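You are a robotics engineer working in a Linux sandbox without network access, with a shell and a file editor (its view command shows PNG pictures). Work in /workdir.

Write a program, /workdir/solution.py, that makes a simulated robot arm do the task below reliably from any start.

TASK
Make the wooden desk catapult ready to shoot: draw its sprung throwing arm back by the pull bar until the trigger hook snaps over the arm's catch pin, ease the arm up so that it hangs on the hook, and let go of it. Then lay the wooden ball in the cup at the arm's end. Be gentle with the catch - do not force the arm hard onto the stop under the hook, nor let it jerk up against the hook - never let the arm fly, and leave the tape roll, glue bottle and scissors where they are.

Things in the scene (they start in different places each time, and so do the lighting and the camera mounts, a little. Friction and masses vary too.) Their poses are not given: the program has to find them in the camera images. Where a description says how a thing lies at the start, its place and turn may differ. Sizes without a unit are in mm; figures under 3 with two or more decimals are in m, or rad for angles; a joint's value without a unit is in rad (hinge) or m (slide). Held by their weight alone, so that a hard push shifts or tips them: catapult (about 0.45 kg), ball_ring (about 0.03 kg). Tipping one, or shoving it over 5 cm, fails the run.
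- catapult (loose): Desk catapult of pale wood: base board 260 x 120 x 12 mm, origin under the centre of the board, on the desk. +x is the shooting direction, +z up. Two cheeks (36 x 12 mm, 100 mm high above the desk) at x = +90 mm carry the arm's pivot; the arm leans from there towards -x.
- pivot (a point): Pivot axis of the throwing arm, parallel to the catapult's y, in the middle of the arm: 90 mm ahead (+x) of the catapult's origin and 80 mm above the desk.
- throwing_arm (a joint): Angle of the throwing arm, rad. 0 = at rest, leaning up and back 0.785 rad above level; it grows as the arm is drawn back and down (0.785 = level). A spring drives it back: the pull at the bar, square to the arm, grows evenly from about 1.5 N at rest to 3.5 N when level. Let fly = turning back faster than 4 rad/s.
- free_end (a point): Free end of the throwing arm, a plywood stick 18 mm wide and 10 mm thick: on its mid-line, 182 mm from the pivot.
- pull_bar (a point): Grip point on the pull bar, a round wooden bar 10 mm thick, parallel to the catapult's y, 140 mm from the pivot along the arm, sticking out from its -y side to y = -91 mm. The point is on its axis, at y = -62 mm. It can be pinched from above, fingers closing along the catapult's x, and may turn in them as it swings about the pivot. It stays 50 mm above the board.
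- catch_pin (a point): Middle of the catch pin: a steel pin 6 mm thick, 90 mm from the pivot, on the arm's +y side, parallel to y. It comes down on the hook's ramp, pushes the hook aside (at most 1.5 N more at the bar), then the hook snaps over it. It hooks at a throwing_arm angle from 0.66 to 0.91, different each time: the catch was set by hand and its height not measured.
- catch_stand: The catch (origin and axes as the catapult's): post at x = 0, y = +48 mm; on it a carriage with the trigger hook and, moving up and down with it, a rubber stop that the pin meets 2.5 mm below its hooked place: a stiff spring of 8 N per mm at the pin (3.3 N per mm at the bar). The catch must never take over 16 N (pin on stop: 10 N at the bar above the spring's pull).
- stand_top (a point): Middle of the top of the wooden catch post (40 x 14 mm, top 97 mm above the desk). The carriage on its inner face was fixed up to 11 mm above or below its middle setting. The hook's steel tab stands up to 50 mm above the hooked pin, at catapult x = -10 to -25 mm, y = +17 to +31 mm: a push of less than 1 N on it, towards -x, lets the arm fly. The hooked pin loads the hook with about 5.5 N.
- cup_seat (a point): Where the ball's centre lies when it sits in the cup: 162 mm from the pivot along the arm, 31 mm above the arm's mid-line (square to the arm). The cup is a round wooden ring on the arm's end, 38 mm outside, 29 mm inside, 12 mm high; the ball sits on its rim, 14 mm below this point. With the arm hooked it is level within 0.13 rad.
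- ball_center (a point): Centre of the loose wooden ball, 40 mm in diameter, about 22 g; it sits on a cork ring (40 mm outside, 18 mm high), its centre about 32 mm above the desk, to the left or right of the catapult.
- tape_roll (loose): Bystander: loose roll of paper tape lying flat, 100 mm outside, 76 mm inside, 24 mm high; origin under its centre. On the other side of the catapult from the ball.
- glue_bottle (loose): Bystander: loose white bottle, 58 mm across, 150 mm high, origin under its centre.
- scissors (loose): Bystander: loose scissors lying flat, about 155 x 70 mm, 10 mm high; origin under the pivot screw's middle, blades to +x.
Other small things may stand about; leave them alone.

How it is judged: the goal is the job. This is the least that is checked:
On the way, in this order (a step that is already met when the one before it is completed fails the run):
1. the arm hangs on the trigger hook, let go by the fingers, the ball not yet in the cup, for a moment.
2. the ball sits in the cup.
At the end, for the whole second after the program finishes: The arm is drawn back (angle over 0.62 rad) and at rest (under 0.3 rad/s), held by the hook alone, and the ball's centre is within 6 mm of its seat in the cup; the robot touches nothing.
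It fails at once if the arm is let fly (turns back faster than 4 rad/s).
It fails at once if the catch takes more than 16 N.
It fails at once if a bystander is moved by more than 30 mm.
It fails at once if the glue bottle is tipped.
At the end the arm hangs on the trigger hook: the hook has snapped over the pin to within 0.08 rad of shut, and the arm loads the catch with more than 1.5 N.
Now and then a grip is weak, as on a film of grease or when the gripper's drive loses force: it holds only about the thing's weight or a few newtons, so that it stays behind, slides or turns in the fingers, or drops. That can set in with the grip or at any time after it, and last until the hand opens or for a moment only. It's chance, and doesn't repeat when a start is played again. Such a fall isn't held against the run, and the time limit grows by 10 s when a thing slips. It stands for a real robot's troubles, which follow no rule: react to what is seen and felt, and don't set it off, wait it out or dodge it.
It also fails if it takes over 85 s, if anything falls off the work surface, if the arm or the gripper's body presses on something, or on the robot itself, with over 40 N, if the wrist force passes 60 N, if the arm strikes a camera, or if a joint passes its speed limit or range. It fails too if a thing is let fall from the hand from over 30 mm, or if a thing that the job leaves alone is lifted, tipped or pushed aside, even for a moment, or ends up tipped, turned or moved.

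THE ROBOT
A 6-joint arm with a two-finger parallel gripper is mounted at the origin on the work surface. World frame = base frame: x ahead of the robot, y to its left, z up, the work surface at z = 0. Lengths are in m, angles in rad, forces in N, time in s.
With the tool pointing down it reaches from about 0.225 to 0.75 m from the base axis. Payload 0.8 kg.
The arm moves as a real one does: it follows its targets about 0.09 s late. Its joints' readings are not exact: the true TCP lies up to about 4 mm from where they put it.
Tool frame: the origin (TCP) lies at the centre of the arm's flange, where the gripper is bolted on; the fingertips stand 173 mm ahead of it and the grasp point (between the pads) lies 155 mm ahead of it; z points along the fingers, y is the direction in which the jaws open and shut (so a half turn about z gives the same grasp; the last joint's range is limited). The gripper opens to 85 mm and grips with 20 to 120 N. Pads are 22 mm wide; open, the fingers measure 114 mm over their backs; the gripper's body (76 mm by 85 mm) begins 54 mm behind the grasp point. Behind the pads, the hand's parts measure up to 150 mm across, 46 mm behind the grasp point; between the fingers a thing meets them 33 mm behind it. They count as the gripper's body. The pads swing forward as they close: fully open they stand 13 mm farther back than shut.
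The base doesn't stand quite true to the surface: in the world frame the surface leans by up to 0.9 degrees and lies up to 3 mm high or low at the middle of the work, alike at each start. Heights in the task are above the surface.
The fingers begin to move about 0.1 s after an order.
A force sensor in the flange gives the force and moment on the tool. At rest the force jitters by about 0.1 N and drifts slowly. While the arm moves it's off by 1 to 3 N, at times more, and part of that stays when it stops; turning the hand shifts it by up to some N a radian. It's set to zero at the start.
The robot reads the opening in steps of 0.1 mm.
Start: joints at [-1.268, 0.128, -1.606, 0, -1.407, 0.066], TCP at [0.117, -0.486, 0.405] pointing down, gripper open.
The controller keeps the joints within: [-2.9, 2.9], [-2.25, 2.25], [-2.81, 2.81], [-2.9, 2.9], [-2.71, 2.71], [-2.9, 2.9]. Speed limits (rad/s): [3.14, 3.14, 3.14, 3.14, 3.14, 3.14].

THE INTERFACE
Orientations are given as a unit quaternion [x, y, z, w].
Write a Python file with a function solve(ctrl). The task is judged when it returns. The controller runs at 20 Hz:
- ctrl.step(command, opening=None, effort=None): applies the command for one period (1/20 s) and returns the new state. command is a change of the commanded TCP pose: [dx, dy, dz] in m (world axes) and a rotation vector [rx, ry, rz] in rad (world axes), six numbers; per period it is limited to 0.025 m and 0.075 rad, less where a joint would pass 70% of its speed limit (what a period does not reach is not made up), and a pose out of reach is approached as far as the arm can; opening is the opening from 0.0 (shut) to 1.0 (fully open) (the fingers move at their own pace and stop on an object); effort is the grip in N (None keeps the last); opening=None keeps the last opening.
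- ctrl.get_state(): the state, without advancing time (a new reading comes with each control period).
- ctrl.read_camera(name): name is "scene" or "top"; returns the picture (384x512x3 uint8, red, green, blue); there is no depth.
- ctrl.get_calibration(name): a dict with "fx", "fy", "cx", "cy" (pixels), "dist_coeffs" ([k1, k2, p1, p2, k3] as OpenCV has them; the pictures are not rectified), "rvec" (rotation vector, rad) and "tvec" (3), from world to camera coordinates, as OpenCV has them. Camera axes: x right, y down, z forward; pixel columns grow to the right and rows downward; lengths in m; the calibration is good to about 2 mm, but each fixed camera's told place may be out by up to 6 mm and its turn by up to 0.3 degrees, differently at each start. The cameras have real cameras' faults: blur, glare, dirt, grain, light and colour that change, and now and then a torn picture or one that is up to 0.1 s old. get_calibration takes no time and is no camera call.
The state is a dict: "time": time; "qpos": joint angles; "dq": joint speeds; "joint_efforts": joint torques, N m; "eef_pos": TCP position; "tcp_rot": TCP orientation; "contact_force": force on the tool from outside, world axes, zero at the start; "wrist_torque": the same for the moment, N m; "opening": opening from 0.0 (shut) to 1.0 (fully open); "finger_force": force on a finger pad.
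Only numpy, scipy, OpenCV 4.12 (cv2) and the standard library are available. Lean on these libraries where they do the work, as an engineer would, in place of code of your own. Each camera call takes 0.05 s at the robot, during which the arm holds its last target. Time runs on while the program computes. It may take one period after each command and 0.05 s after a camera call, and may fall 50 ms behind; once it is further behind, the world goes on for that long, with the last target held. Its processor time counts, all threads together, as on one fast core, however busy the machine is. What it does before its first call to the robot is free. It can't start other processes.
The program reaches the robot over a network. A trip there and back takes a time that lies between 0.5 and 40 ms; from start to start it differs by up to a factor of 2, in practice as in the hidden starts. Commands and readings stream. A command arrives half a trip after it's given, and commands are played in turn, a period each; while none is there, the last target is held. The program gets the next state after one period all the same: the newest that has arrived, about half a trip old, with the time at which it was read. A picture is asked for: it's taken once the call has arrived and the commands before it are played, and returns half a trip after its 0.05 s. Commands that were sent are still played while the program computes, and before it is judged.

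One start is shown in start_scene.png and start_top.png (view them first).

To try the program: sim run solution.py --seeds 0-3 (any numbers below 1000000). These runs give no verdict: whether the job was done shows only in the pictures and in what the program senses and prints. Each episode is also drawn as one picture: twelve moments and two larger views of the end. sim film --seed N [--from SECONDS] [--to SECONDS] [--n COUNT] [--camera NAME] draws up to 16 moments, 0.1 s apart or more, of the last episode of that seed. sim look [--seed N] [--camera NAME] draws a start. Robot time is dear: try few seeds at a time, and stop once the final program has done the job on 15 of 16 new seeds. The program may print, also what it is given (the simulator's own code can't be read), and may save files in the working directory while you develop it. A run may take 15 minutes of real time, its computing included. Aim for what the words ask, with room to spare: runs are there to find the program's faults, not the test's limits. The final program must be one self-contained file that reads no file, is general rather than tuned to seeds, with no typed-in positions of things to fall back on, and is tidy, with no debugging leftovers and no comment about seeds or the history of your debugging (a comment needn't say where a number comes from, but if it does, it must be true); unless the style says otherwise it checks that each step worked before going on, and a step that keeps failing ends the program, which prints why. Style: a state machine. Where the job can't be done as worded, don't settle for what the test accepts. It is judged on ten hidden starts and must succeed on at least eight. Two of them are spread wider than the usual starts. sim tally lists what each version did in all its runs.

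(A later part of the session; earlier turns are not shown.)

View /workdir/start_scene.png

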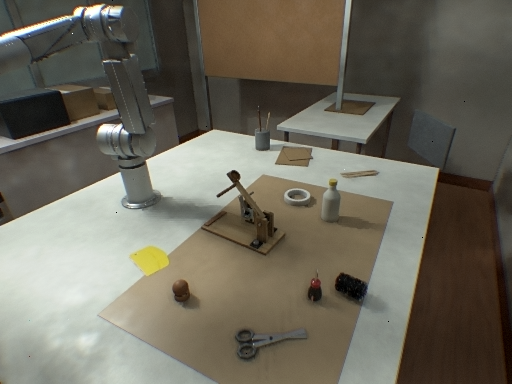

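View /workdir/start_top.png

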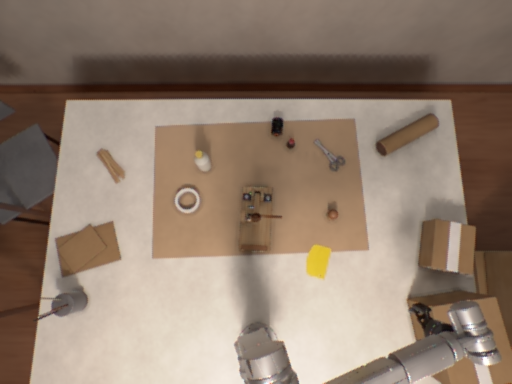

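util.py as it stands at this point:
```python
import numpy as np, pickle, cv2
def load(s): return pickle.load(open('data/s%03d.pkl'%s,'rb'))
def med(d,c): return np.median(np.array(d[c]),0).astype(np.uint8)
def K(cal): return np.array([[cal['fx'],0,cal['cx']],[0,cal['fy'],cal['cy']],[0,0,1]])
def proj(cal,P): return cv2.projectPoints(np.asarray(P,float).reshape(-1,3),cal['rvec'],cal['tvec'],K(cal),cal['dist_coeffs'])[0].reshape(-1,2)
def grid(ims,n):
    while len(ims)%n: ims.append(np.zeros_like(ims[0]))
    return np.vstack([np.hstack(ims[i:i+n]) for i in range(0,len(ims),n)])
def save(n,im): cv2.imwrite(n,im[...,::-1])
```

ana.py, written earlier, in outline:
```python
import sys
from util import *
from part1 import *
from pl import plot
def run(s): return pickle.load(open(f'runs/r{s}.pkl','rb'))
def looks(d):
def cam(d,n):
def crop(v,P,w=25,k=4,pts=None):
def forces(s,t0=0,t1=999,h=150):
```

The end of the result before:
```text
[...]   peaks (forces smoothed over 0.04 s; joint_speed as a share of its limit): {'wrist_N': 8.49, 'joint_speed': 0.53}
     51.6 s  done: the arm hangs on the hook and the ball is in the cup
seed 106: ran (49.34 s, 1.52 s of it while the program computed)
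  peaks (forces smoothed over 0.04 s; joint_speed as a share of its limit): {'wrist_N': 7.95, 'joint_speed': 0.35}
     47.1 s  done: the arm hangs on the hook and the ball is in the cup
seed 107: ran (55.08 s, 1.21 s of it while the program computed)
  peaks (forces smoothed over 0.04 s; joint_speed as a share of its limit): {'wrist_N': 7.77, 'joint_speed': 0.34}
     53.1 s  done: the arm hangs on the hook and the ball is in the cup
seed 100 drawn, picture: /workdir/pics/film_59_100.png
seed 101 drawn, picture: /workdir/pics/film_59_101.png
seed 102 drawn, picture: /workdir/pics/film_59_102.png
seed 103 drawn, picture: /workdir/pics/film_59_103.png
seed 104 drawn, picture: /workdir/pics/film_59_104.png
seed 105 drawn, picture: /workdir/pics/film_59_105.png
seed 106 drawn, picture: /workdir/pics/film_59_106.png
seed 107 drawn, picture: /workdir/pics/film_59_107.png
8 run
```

```bash
cd /workdir; sim run solution.py --seeds 108-115 > f2.txt; grep -vE ' s  [a-z_]+$|printed|drawn' f2.txt
python3 - <<'E'
import cv2,glob,numpy as np
from util import grid
for name,S in(('a.png',range(100,108)),('b.png',range(108,116))):
    T=[]
    for s in S:
        im=cv2.imread(sorted(glob.glob(f'pics/film_*_{s}.png'))[-1])
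        a=cv2.resize(im[80:215,120:320],(450,304),interpolation=cv2.INTER_CUBIC)
        b=cv2.resize(im[675+160:675+430,600+130:600+530],(450,304),interpolation=cv2.INTER_CUBIC)
        a=cv2.resize(im[80:215,87:287],(450,304),interpolation=cv2.INTER_CUBIC)
        cv2.putText(a,str(s),(5,20),0,.7,(0,0,255),2);T+=[a,b]
    cv2.imwrite(name,grid(T,4))
E
```

View /workdir/a.png

View /workdir/b.png

```text
seed 108: ran (53.07 s, 1.36 s of it while the program computed)
  peaks (forces smoothed over 0.04 s; joint_speed as a share of its limit): {'wrist_N': 7.79, 'joint_speed': 0.5}
     50.9 s  done: the arm hangs on the hook and the ball is in the cup
seed 109: ran (51.99 s, 1.33 s of it while the program computed)
  peaks (forces smoothed over 0.04 s; joint_speed as a share of its limit): {'wrist_N': 7.87, 'joint_speed': 0.52}
     49.8 s  done: the arm hangs on the hook and the ball is in the cup
seed 110: ran (63.13 s, 1.39 s of it while the program computed)
  peaks (forces smoothed over 0.04 s; joint_speed as a share of its limit): {'wrist_N': 8.65, 'joint_speed': 0.34}
     42.5 s  the grip on the ball went weak; trying again
     60.9 s  done: the arm hangs on the hook and the ball is in the cup
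seed 111: ran (51.12 s, 1.59 s of it while the program computed)
  peaks (forces smoothed over 0.04 s; joint_speed as a share of its limit): {'wrist_N': 7.93, 'joint_speed': 0.49}
     48.8 s  done: the arm hangs on the hook and the ball is in the cup
seed 112: ran (54.48 s, 1.36 s of it while the program computed)
  peaks (forces smoothed over 0.04 s; joint_speed as a share of its limit): {'wrist_N': 8.99, 'joint_speed': 0.51}
     52.4 s  done: the arm hangs on the hook and the ball is in the cup
seed 113: ran (53.88 s, 1.46 s of it while the program computed)
  peaks (forces smoothed over 0.04 s; joint_speed as a share of its limit): {'wrist_N': 7.91, 'joint_speed': 0.32}
     51.8 s  done: the arm hangs on the hook and the ball is in the cup
seed 114: ran (51.01 s, 1.52 s of it while the program computed)
  peaks (forces smoothed over 0.04 s; joint_speed as a share of its limit): {'wrist_N': 7.0, 'joint_speed': 0.32}
     48.9 s  done: the arm hangs on the hook and the ball is in the cup
seed 115: ran (55.1 s, 1.07 s of it while the program computed)
  peaks (forces smoothed over 0.04 s; joint_speed as a share of its limit): {'wrist_N': 8.68, 'joint_speed': 0.53}
     53.0 s  done: the arm hangs on the hook and the ball is in the cup
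8 run
```

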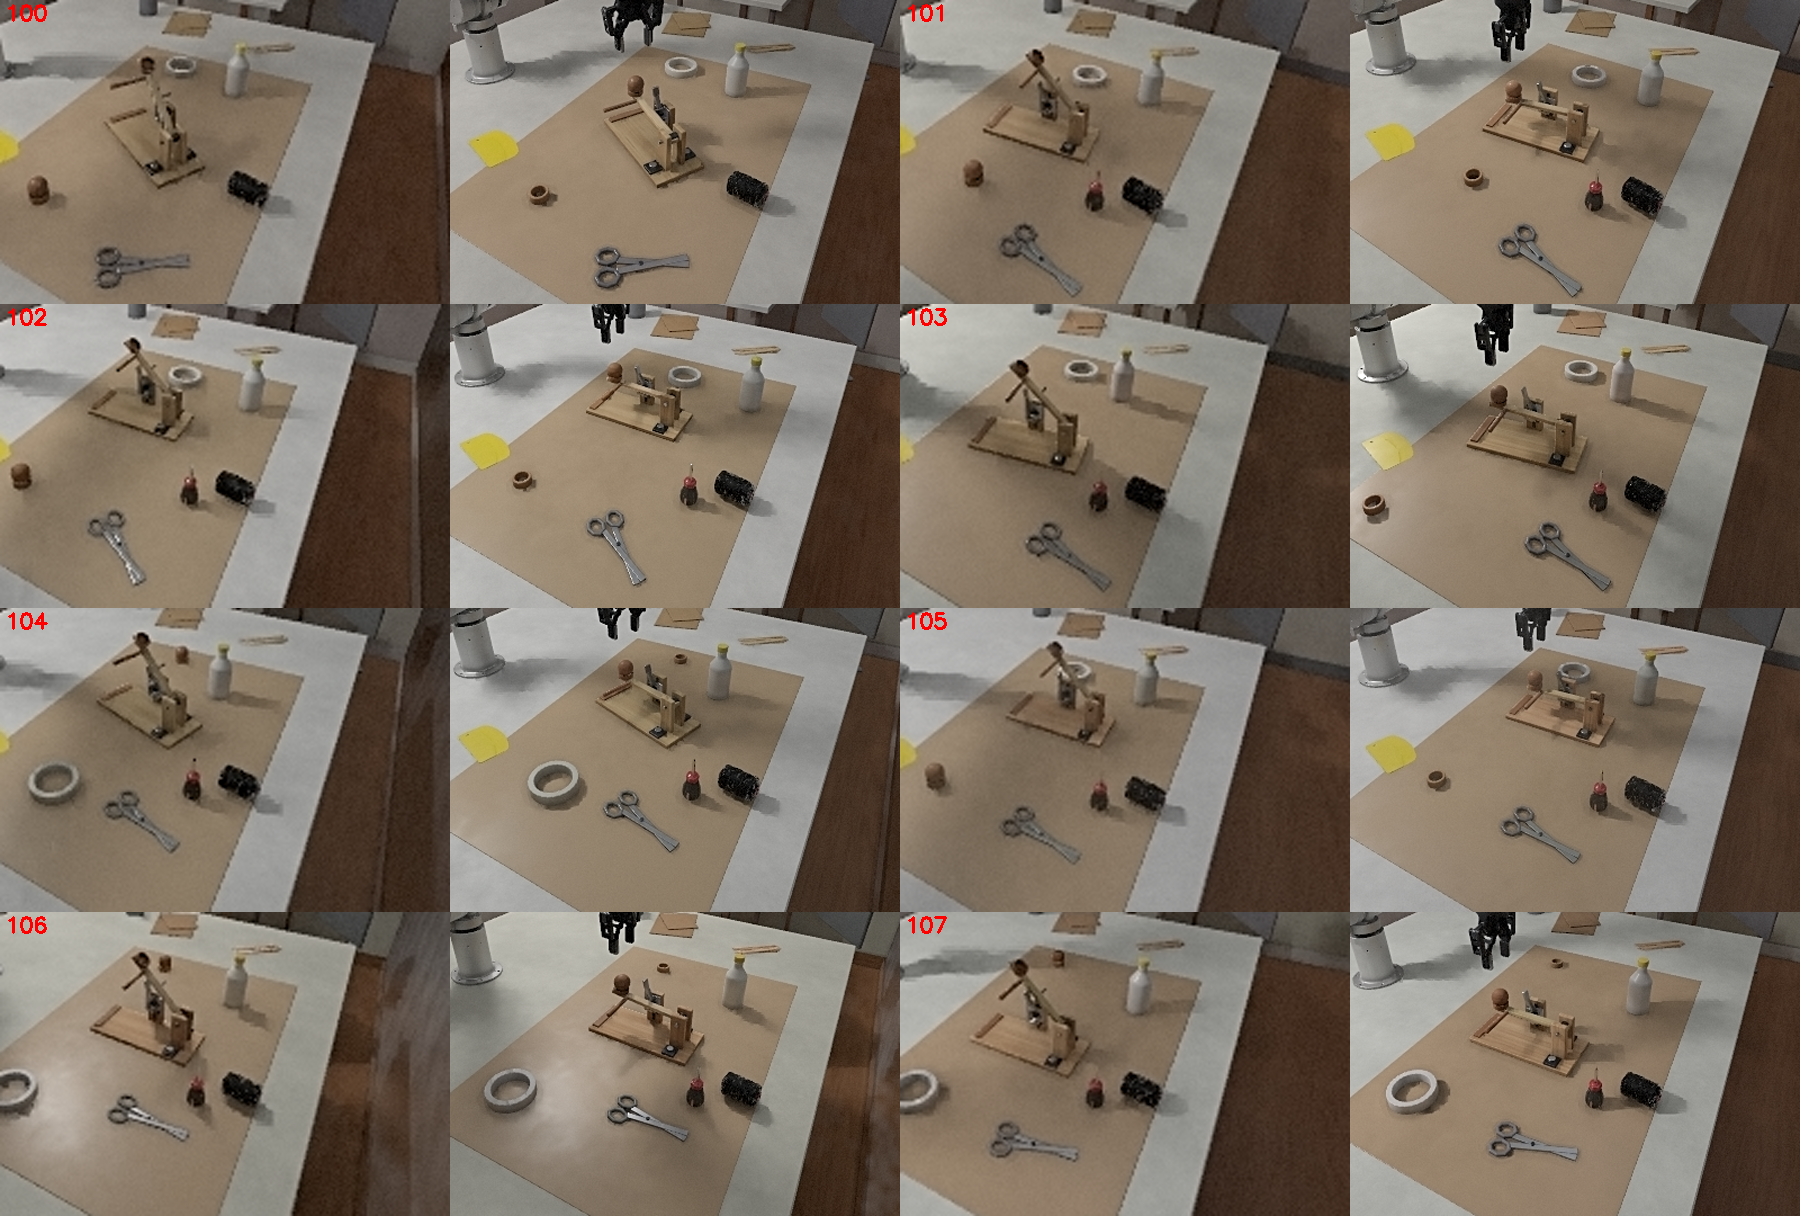

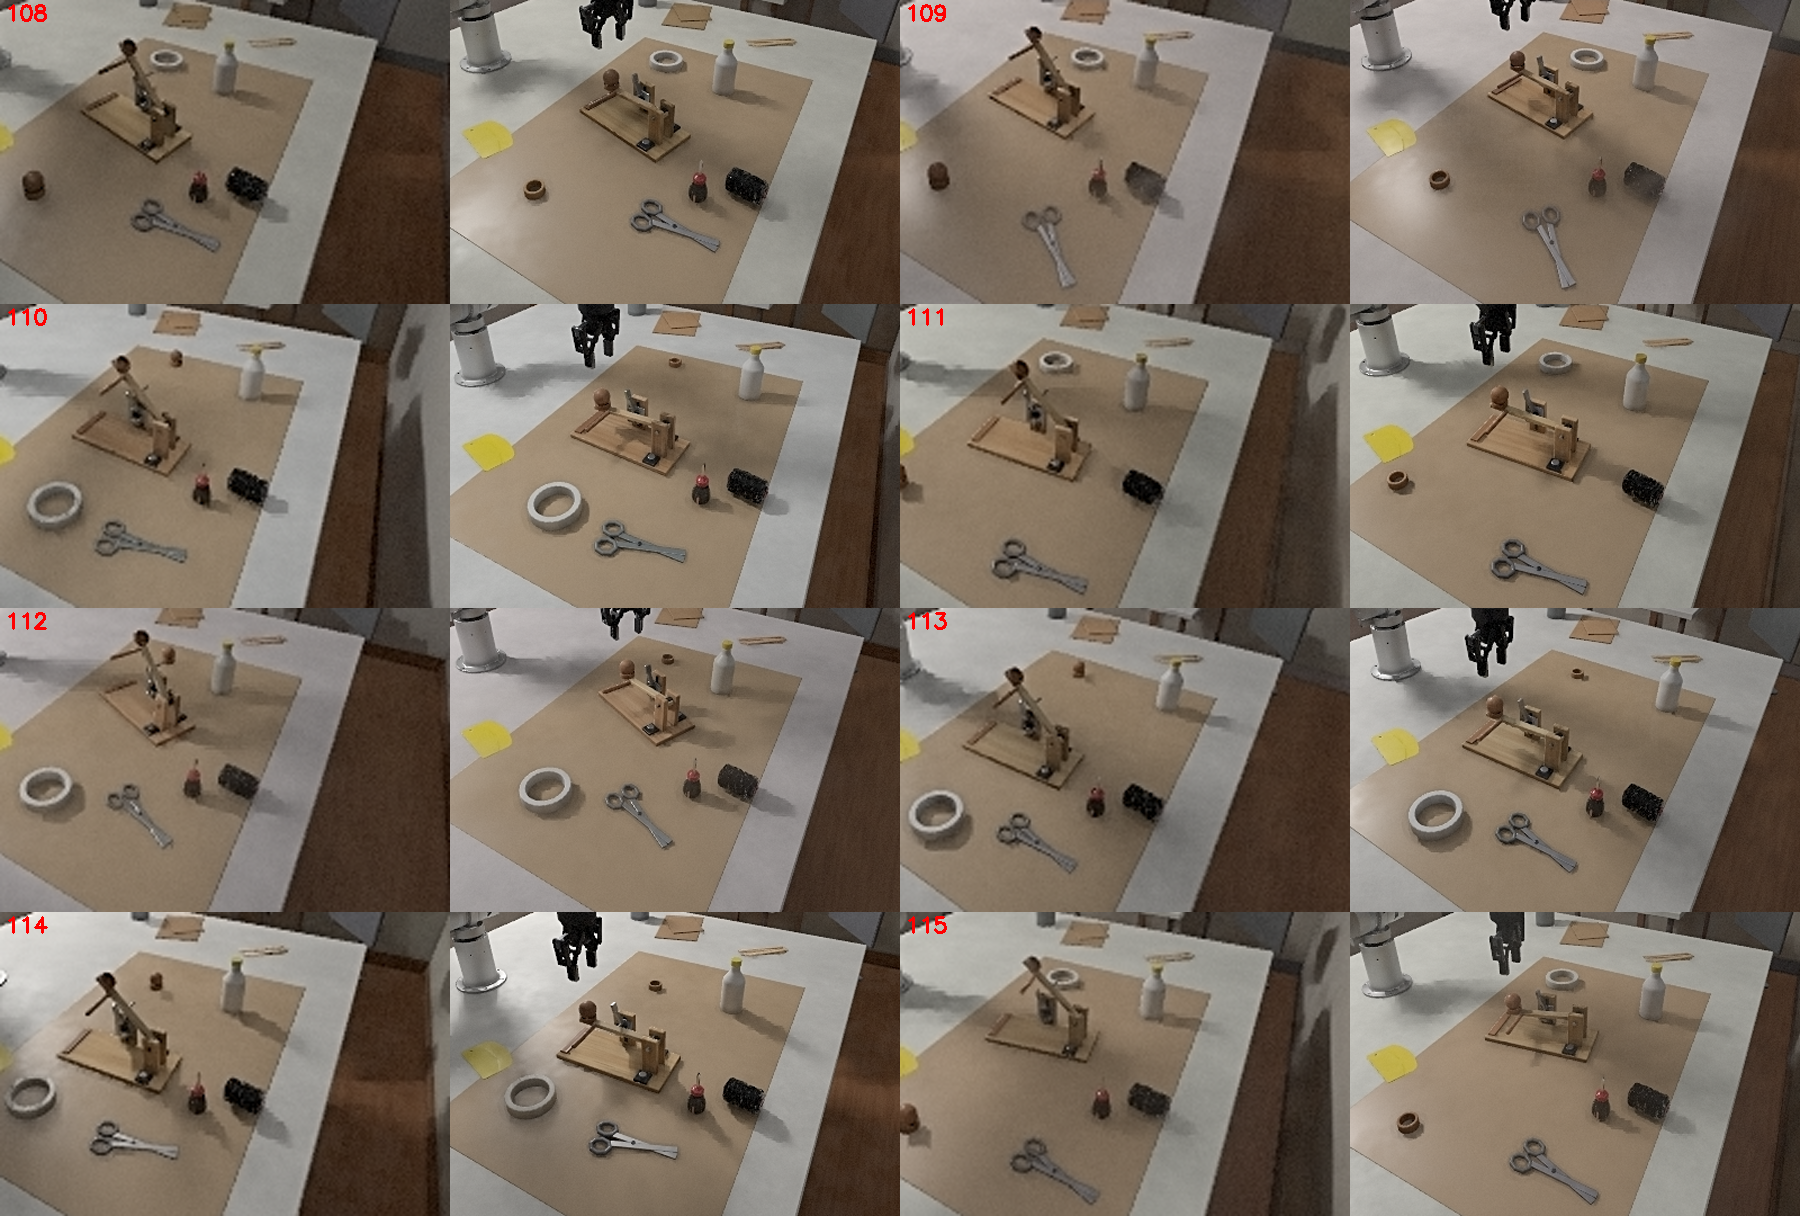

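```bash
cd /workdir; sim tally | tail -15; wc -l solution.py; awk 'length>120' solution.py; grep -niE 'seed|debug|pickle|open\(' solution.py; python3 - <<'E'
import re
s=open('solution.py').read()
print([n for n in set(re.findall(r'^\s*def (\w+)',s,re.M)+re.findall(r'^([A-Z_]+) =',s,re.M)) if len(re.findall(r'\b'+n+r'\b',s))<2])
E
sed -n 1,48p solution.py
```

```text
version 1, cap.py: 4 runs, on seeds 0-3; peak wrist force 0 N, highest fall 0 mm, largest shift of a thing to be left alone 0 mm
version 2, cap.py: 16 runs, on seeds 4-19; peak wrist force 0 N, highest fall 0 mm, largest shift of a thing to be left alone 0 mm
version 3, exp.py: 2 runs, on seeds 3,5; peak wrist force 9 N, highest fall 0 mm, largest shift of a thing to be left alone 0 mm
version 4, dev.py: 4 runs, on seeds 0-3; peak wrist force 10 N, highest fall 0 mm, largest shift of a thing to be left alone 3 mm
version 5, exp.py: 4 runs, on seeds 0-2,9; peak wrist force 1 N, highest fall 0 mm, largest shift of a thing to be left alone 0 mm
version 6, dev.py: 8 runs, on seeds 20-27; peak wrist force 9 N, highest fall 1 mm, largest shift of a thing to be left alone 3 mm
version 7, dev.py: 4 runs, on seeds 30-33; peak wrist force 10 N, highest fall 114 mm, largest shift of a thing to be left alone 6 mm
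version 8, dev.py: 4 runs, on seeds 34-37; peak wrist force 34 N, highest fall 70 mm, largest shift of a thing to be left alone 152 mm
version 9, dev.py: 4 runs, on seeds 35,38-40; peak wrist force 10 N, highest fall 0 mm, largest shift of a thing to be left alone 4 mm
version 10, dev.py: 1 runs, on seeds 41; peak wrist force 9 N, highest fall 0 mm, largest shift of a thing to be left alone 0 mm
version 11, solution.py as it stands: 16 runs, on seeds 100-115; peak wrist force 9 N, highest fall 0 mm, largest shift of a thing to be left alone 6 mm
1016 solution.py
['solve']
"""Cocks the desk catapult by its pull bar and lays the ball in its cup.

The catapult and the ball are found by fitting their outlines in both cameras. The cameras' mounting
errors are taken out by looking at the robot's own fingers. The catch is found by feel. The job
itself is the state machine in class Job.
"""
import itertools
from collections import Counter

import cv2
import numpy as np
from scipy.ndimage import maximum_filter
from scipy.optimize import minimize
from scipy.spatial.transform import Rotation

X, Y, Z = np.eye(3)
PERIOD = 0.05

# Catapult, in its own frame.
BOARD_HEIGHT = 0.012
PIVOT = np.array([0.090, 0.0, 0.080])
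REST_LEAN = 0.785
BAR_REACH = 0.140
BAR_GRIP_Y = -0.064
BAR_THICKNESS = 0.010
CUP_REACH = 0.162
SEAT_HEIGHT = 0.031
HOOK_RANGE = (0.66, 0.91)
PAD_DRAG = 0.9              # N that the bar's turning in the pads adds to the pull
STOP_GAP = 0.028            # rad, from the hooked arm down to the rubber stop

# Ball and cork ring.
BALL_RADIUS = 0.020
BALL_ON_RING = 0.032
RING_HEIGHT = 0.018

# Hand.
FULL_OPENING = 0.085
HOLD_POINT = 0.161          # things are held this far ahead of the flange
FINGERTIP = 0.173
PAD_GIVE = 6e-5             # m by which the fingers' gap reads less per N of grip

# Channel weights under which a thing is darker than what lies behind it.
BLACK = np.array([1.0, 1.0, 1.0]) / 3
BROWN = np.array([-0.8, 1.0, 0.0])


# ---------------------------------------------------------------- geometry
```

```bash
cd /workdir; python3 - <<'E'
from ana import *
import glob
np.set_printoptions(precision=1,suppress=True)
for s in [0,1,2,3]+list(range(20,28))+[35,38,39,40,41]:
    d=run(s);c=Catapult(*d['cat']);L=looks(d)
    V=lambda l:[View(cam(d,n),l[n]) for n in('top','scene')]
    b=find_ball_on_ring(V(L[0]),c);r,sc=fit_brown_thing(V(L[-1]),ring_points,b-.023*Z,b[2]-.023)
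    print(s,(b*1e3)[:2],'ring shift (catapult axes)',((r-b)@c.axes*1e3)[:2],round(sc,2))
T=[]
for s in range(100,116):
    im=cv2.imread(sorted(glob.glob(f'pics/film_*_{s}.png'))[-1]).astype(np.float32)
    a=im[:225,:300];b=im[450:675,900:1200]
    e=np.abs(blur(a,.7)/blur(a,8)-blur(b,.7)/blur(b,8)).mean(2)
    T.append(cv2.resize(np.clip(e*900,0,255).astype(np.uint8)[70:225,70:270],None,fx=2,fy=2))
cv2.imwrite('a.png',grid(T,4))
E
```

View /workdir/a.png

```text
0 [575.8 348.4] ring shift (catapult axes) [ 1.5 -2.5] 0.33
1 [489.8 229.1] ring shift (catapult axes) [ 0.  -7.7] 0.42
2 [512.7 261.8] ring shift (catapult axes) [ 5.7 -4.2] 0.38
3 [ 538.2 -357.1] ring shift (catapult axes) [3.6 0.9] 0.52
20 [507.2 348. ] ring shift (catapult axes) [ 3.7 -1.6] 0.49
21 [ 552.  -340.9] ring shift (catapult axes) [2.7 3.8] 0.29
22 [ 562.7 -242.8] ring shift (catapult axes) [3.3 4.9] 0.42
23 [ 516.8 -301.6] ring shift (catapult axes) [5.1 4. ] 0.4
24 [ 468.  -280.6] ring shift (catapult axes) [5.5 1.4] 0.44
25 [ 429.7 -294.5] ring shift (catapult axes) [ 4.4 -1.3] 0.45
26 [ 485.2 -277. ] ring shift (catapult axes) [ 4.5 -0.3] 0.43
27 [ 588.5 -272.3] ring shift (catapult axes) [4.7 2. ] 0.44
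35 [598.8 292.9] ring shift (catapult axes) [ 3.6 -3.3] 0.49
38 [529.4 277.5] ring shift (catapult axes) [ 2.3 -7.6] 0.39
39 [ 542.6 -360.1] ring shift (catapult axes) [0.2 1.4] 0.43
40 [ 526.8 -285.8] ring shift (catapult axes) [2.7 3.9] 0.43
41 [543.1 275.8] ring shift (catapult axes) [-0.2 -1. ] 0.45
```

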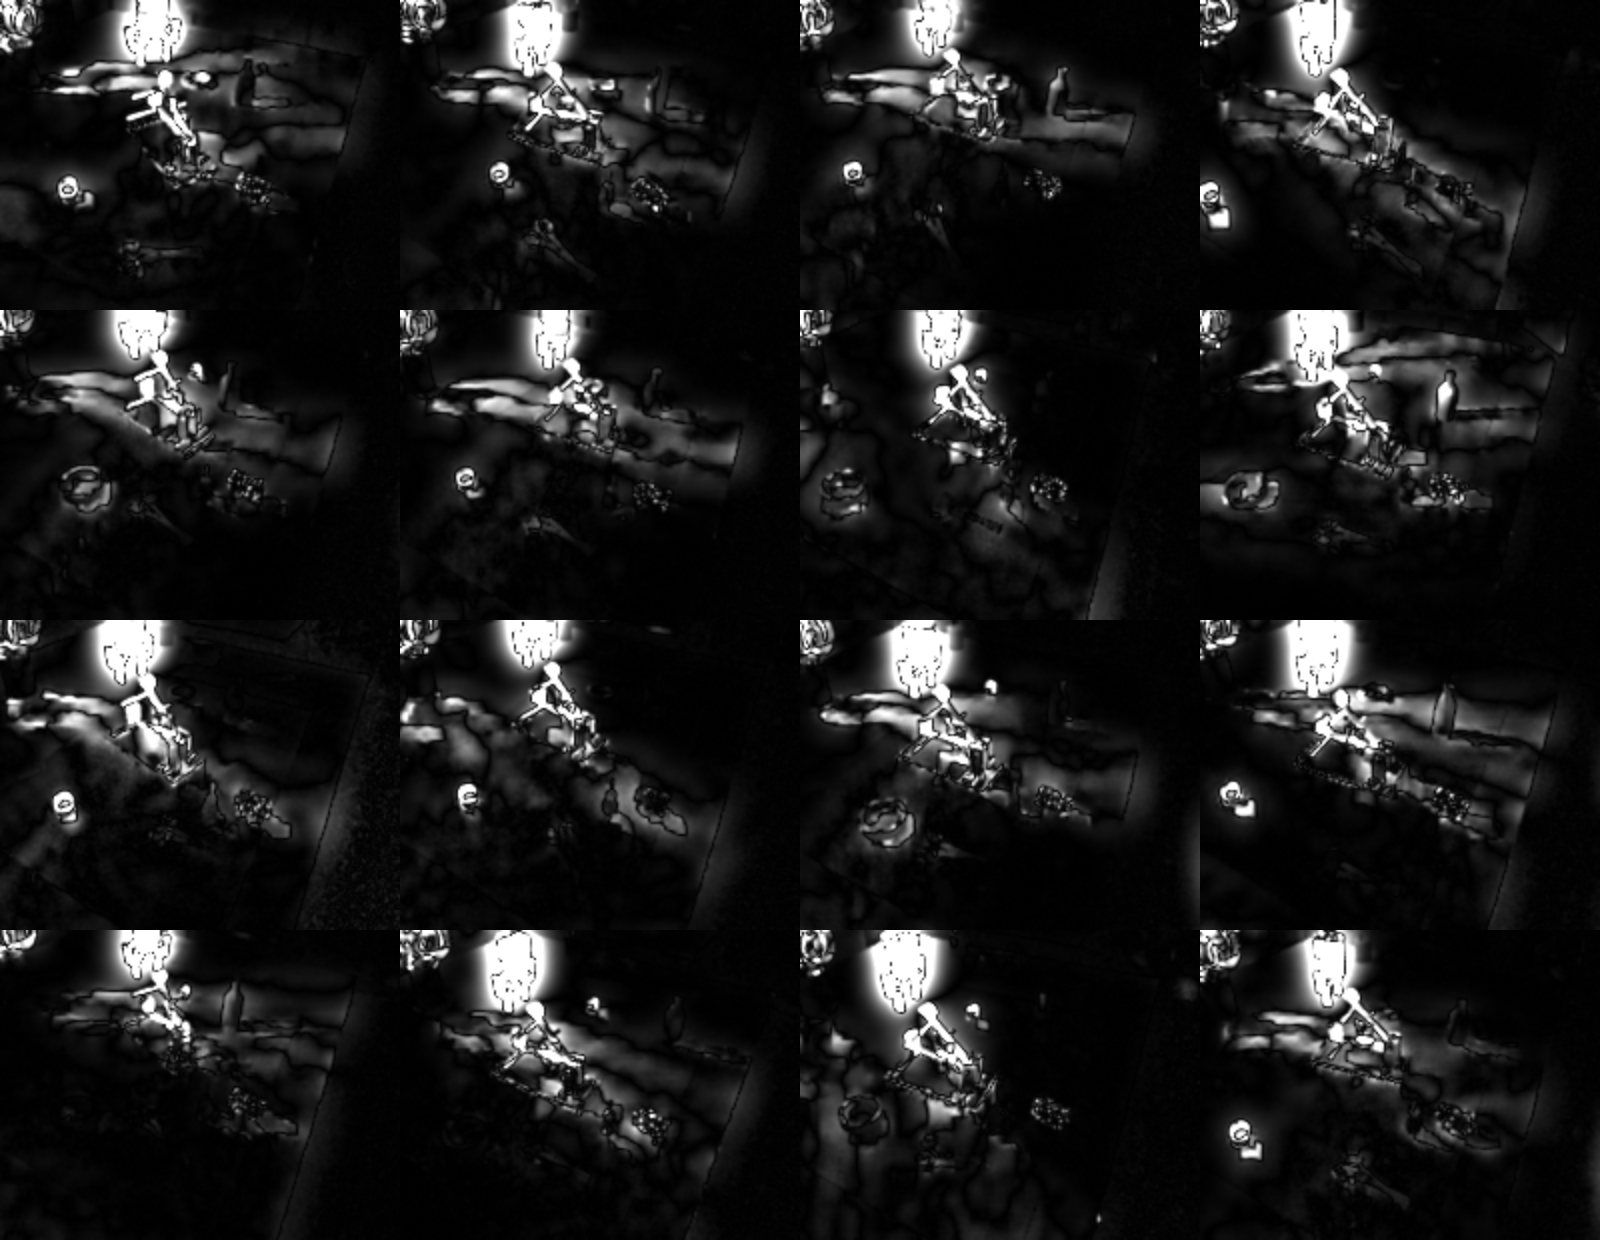

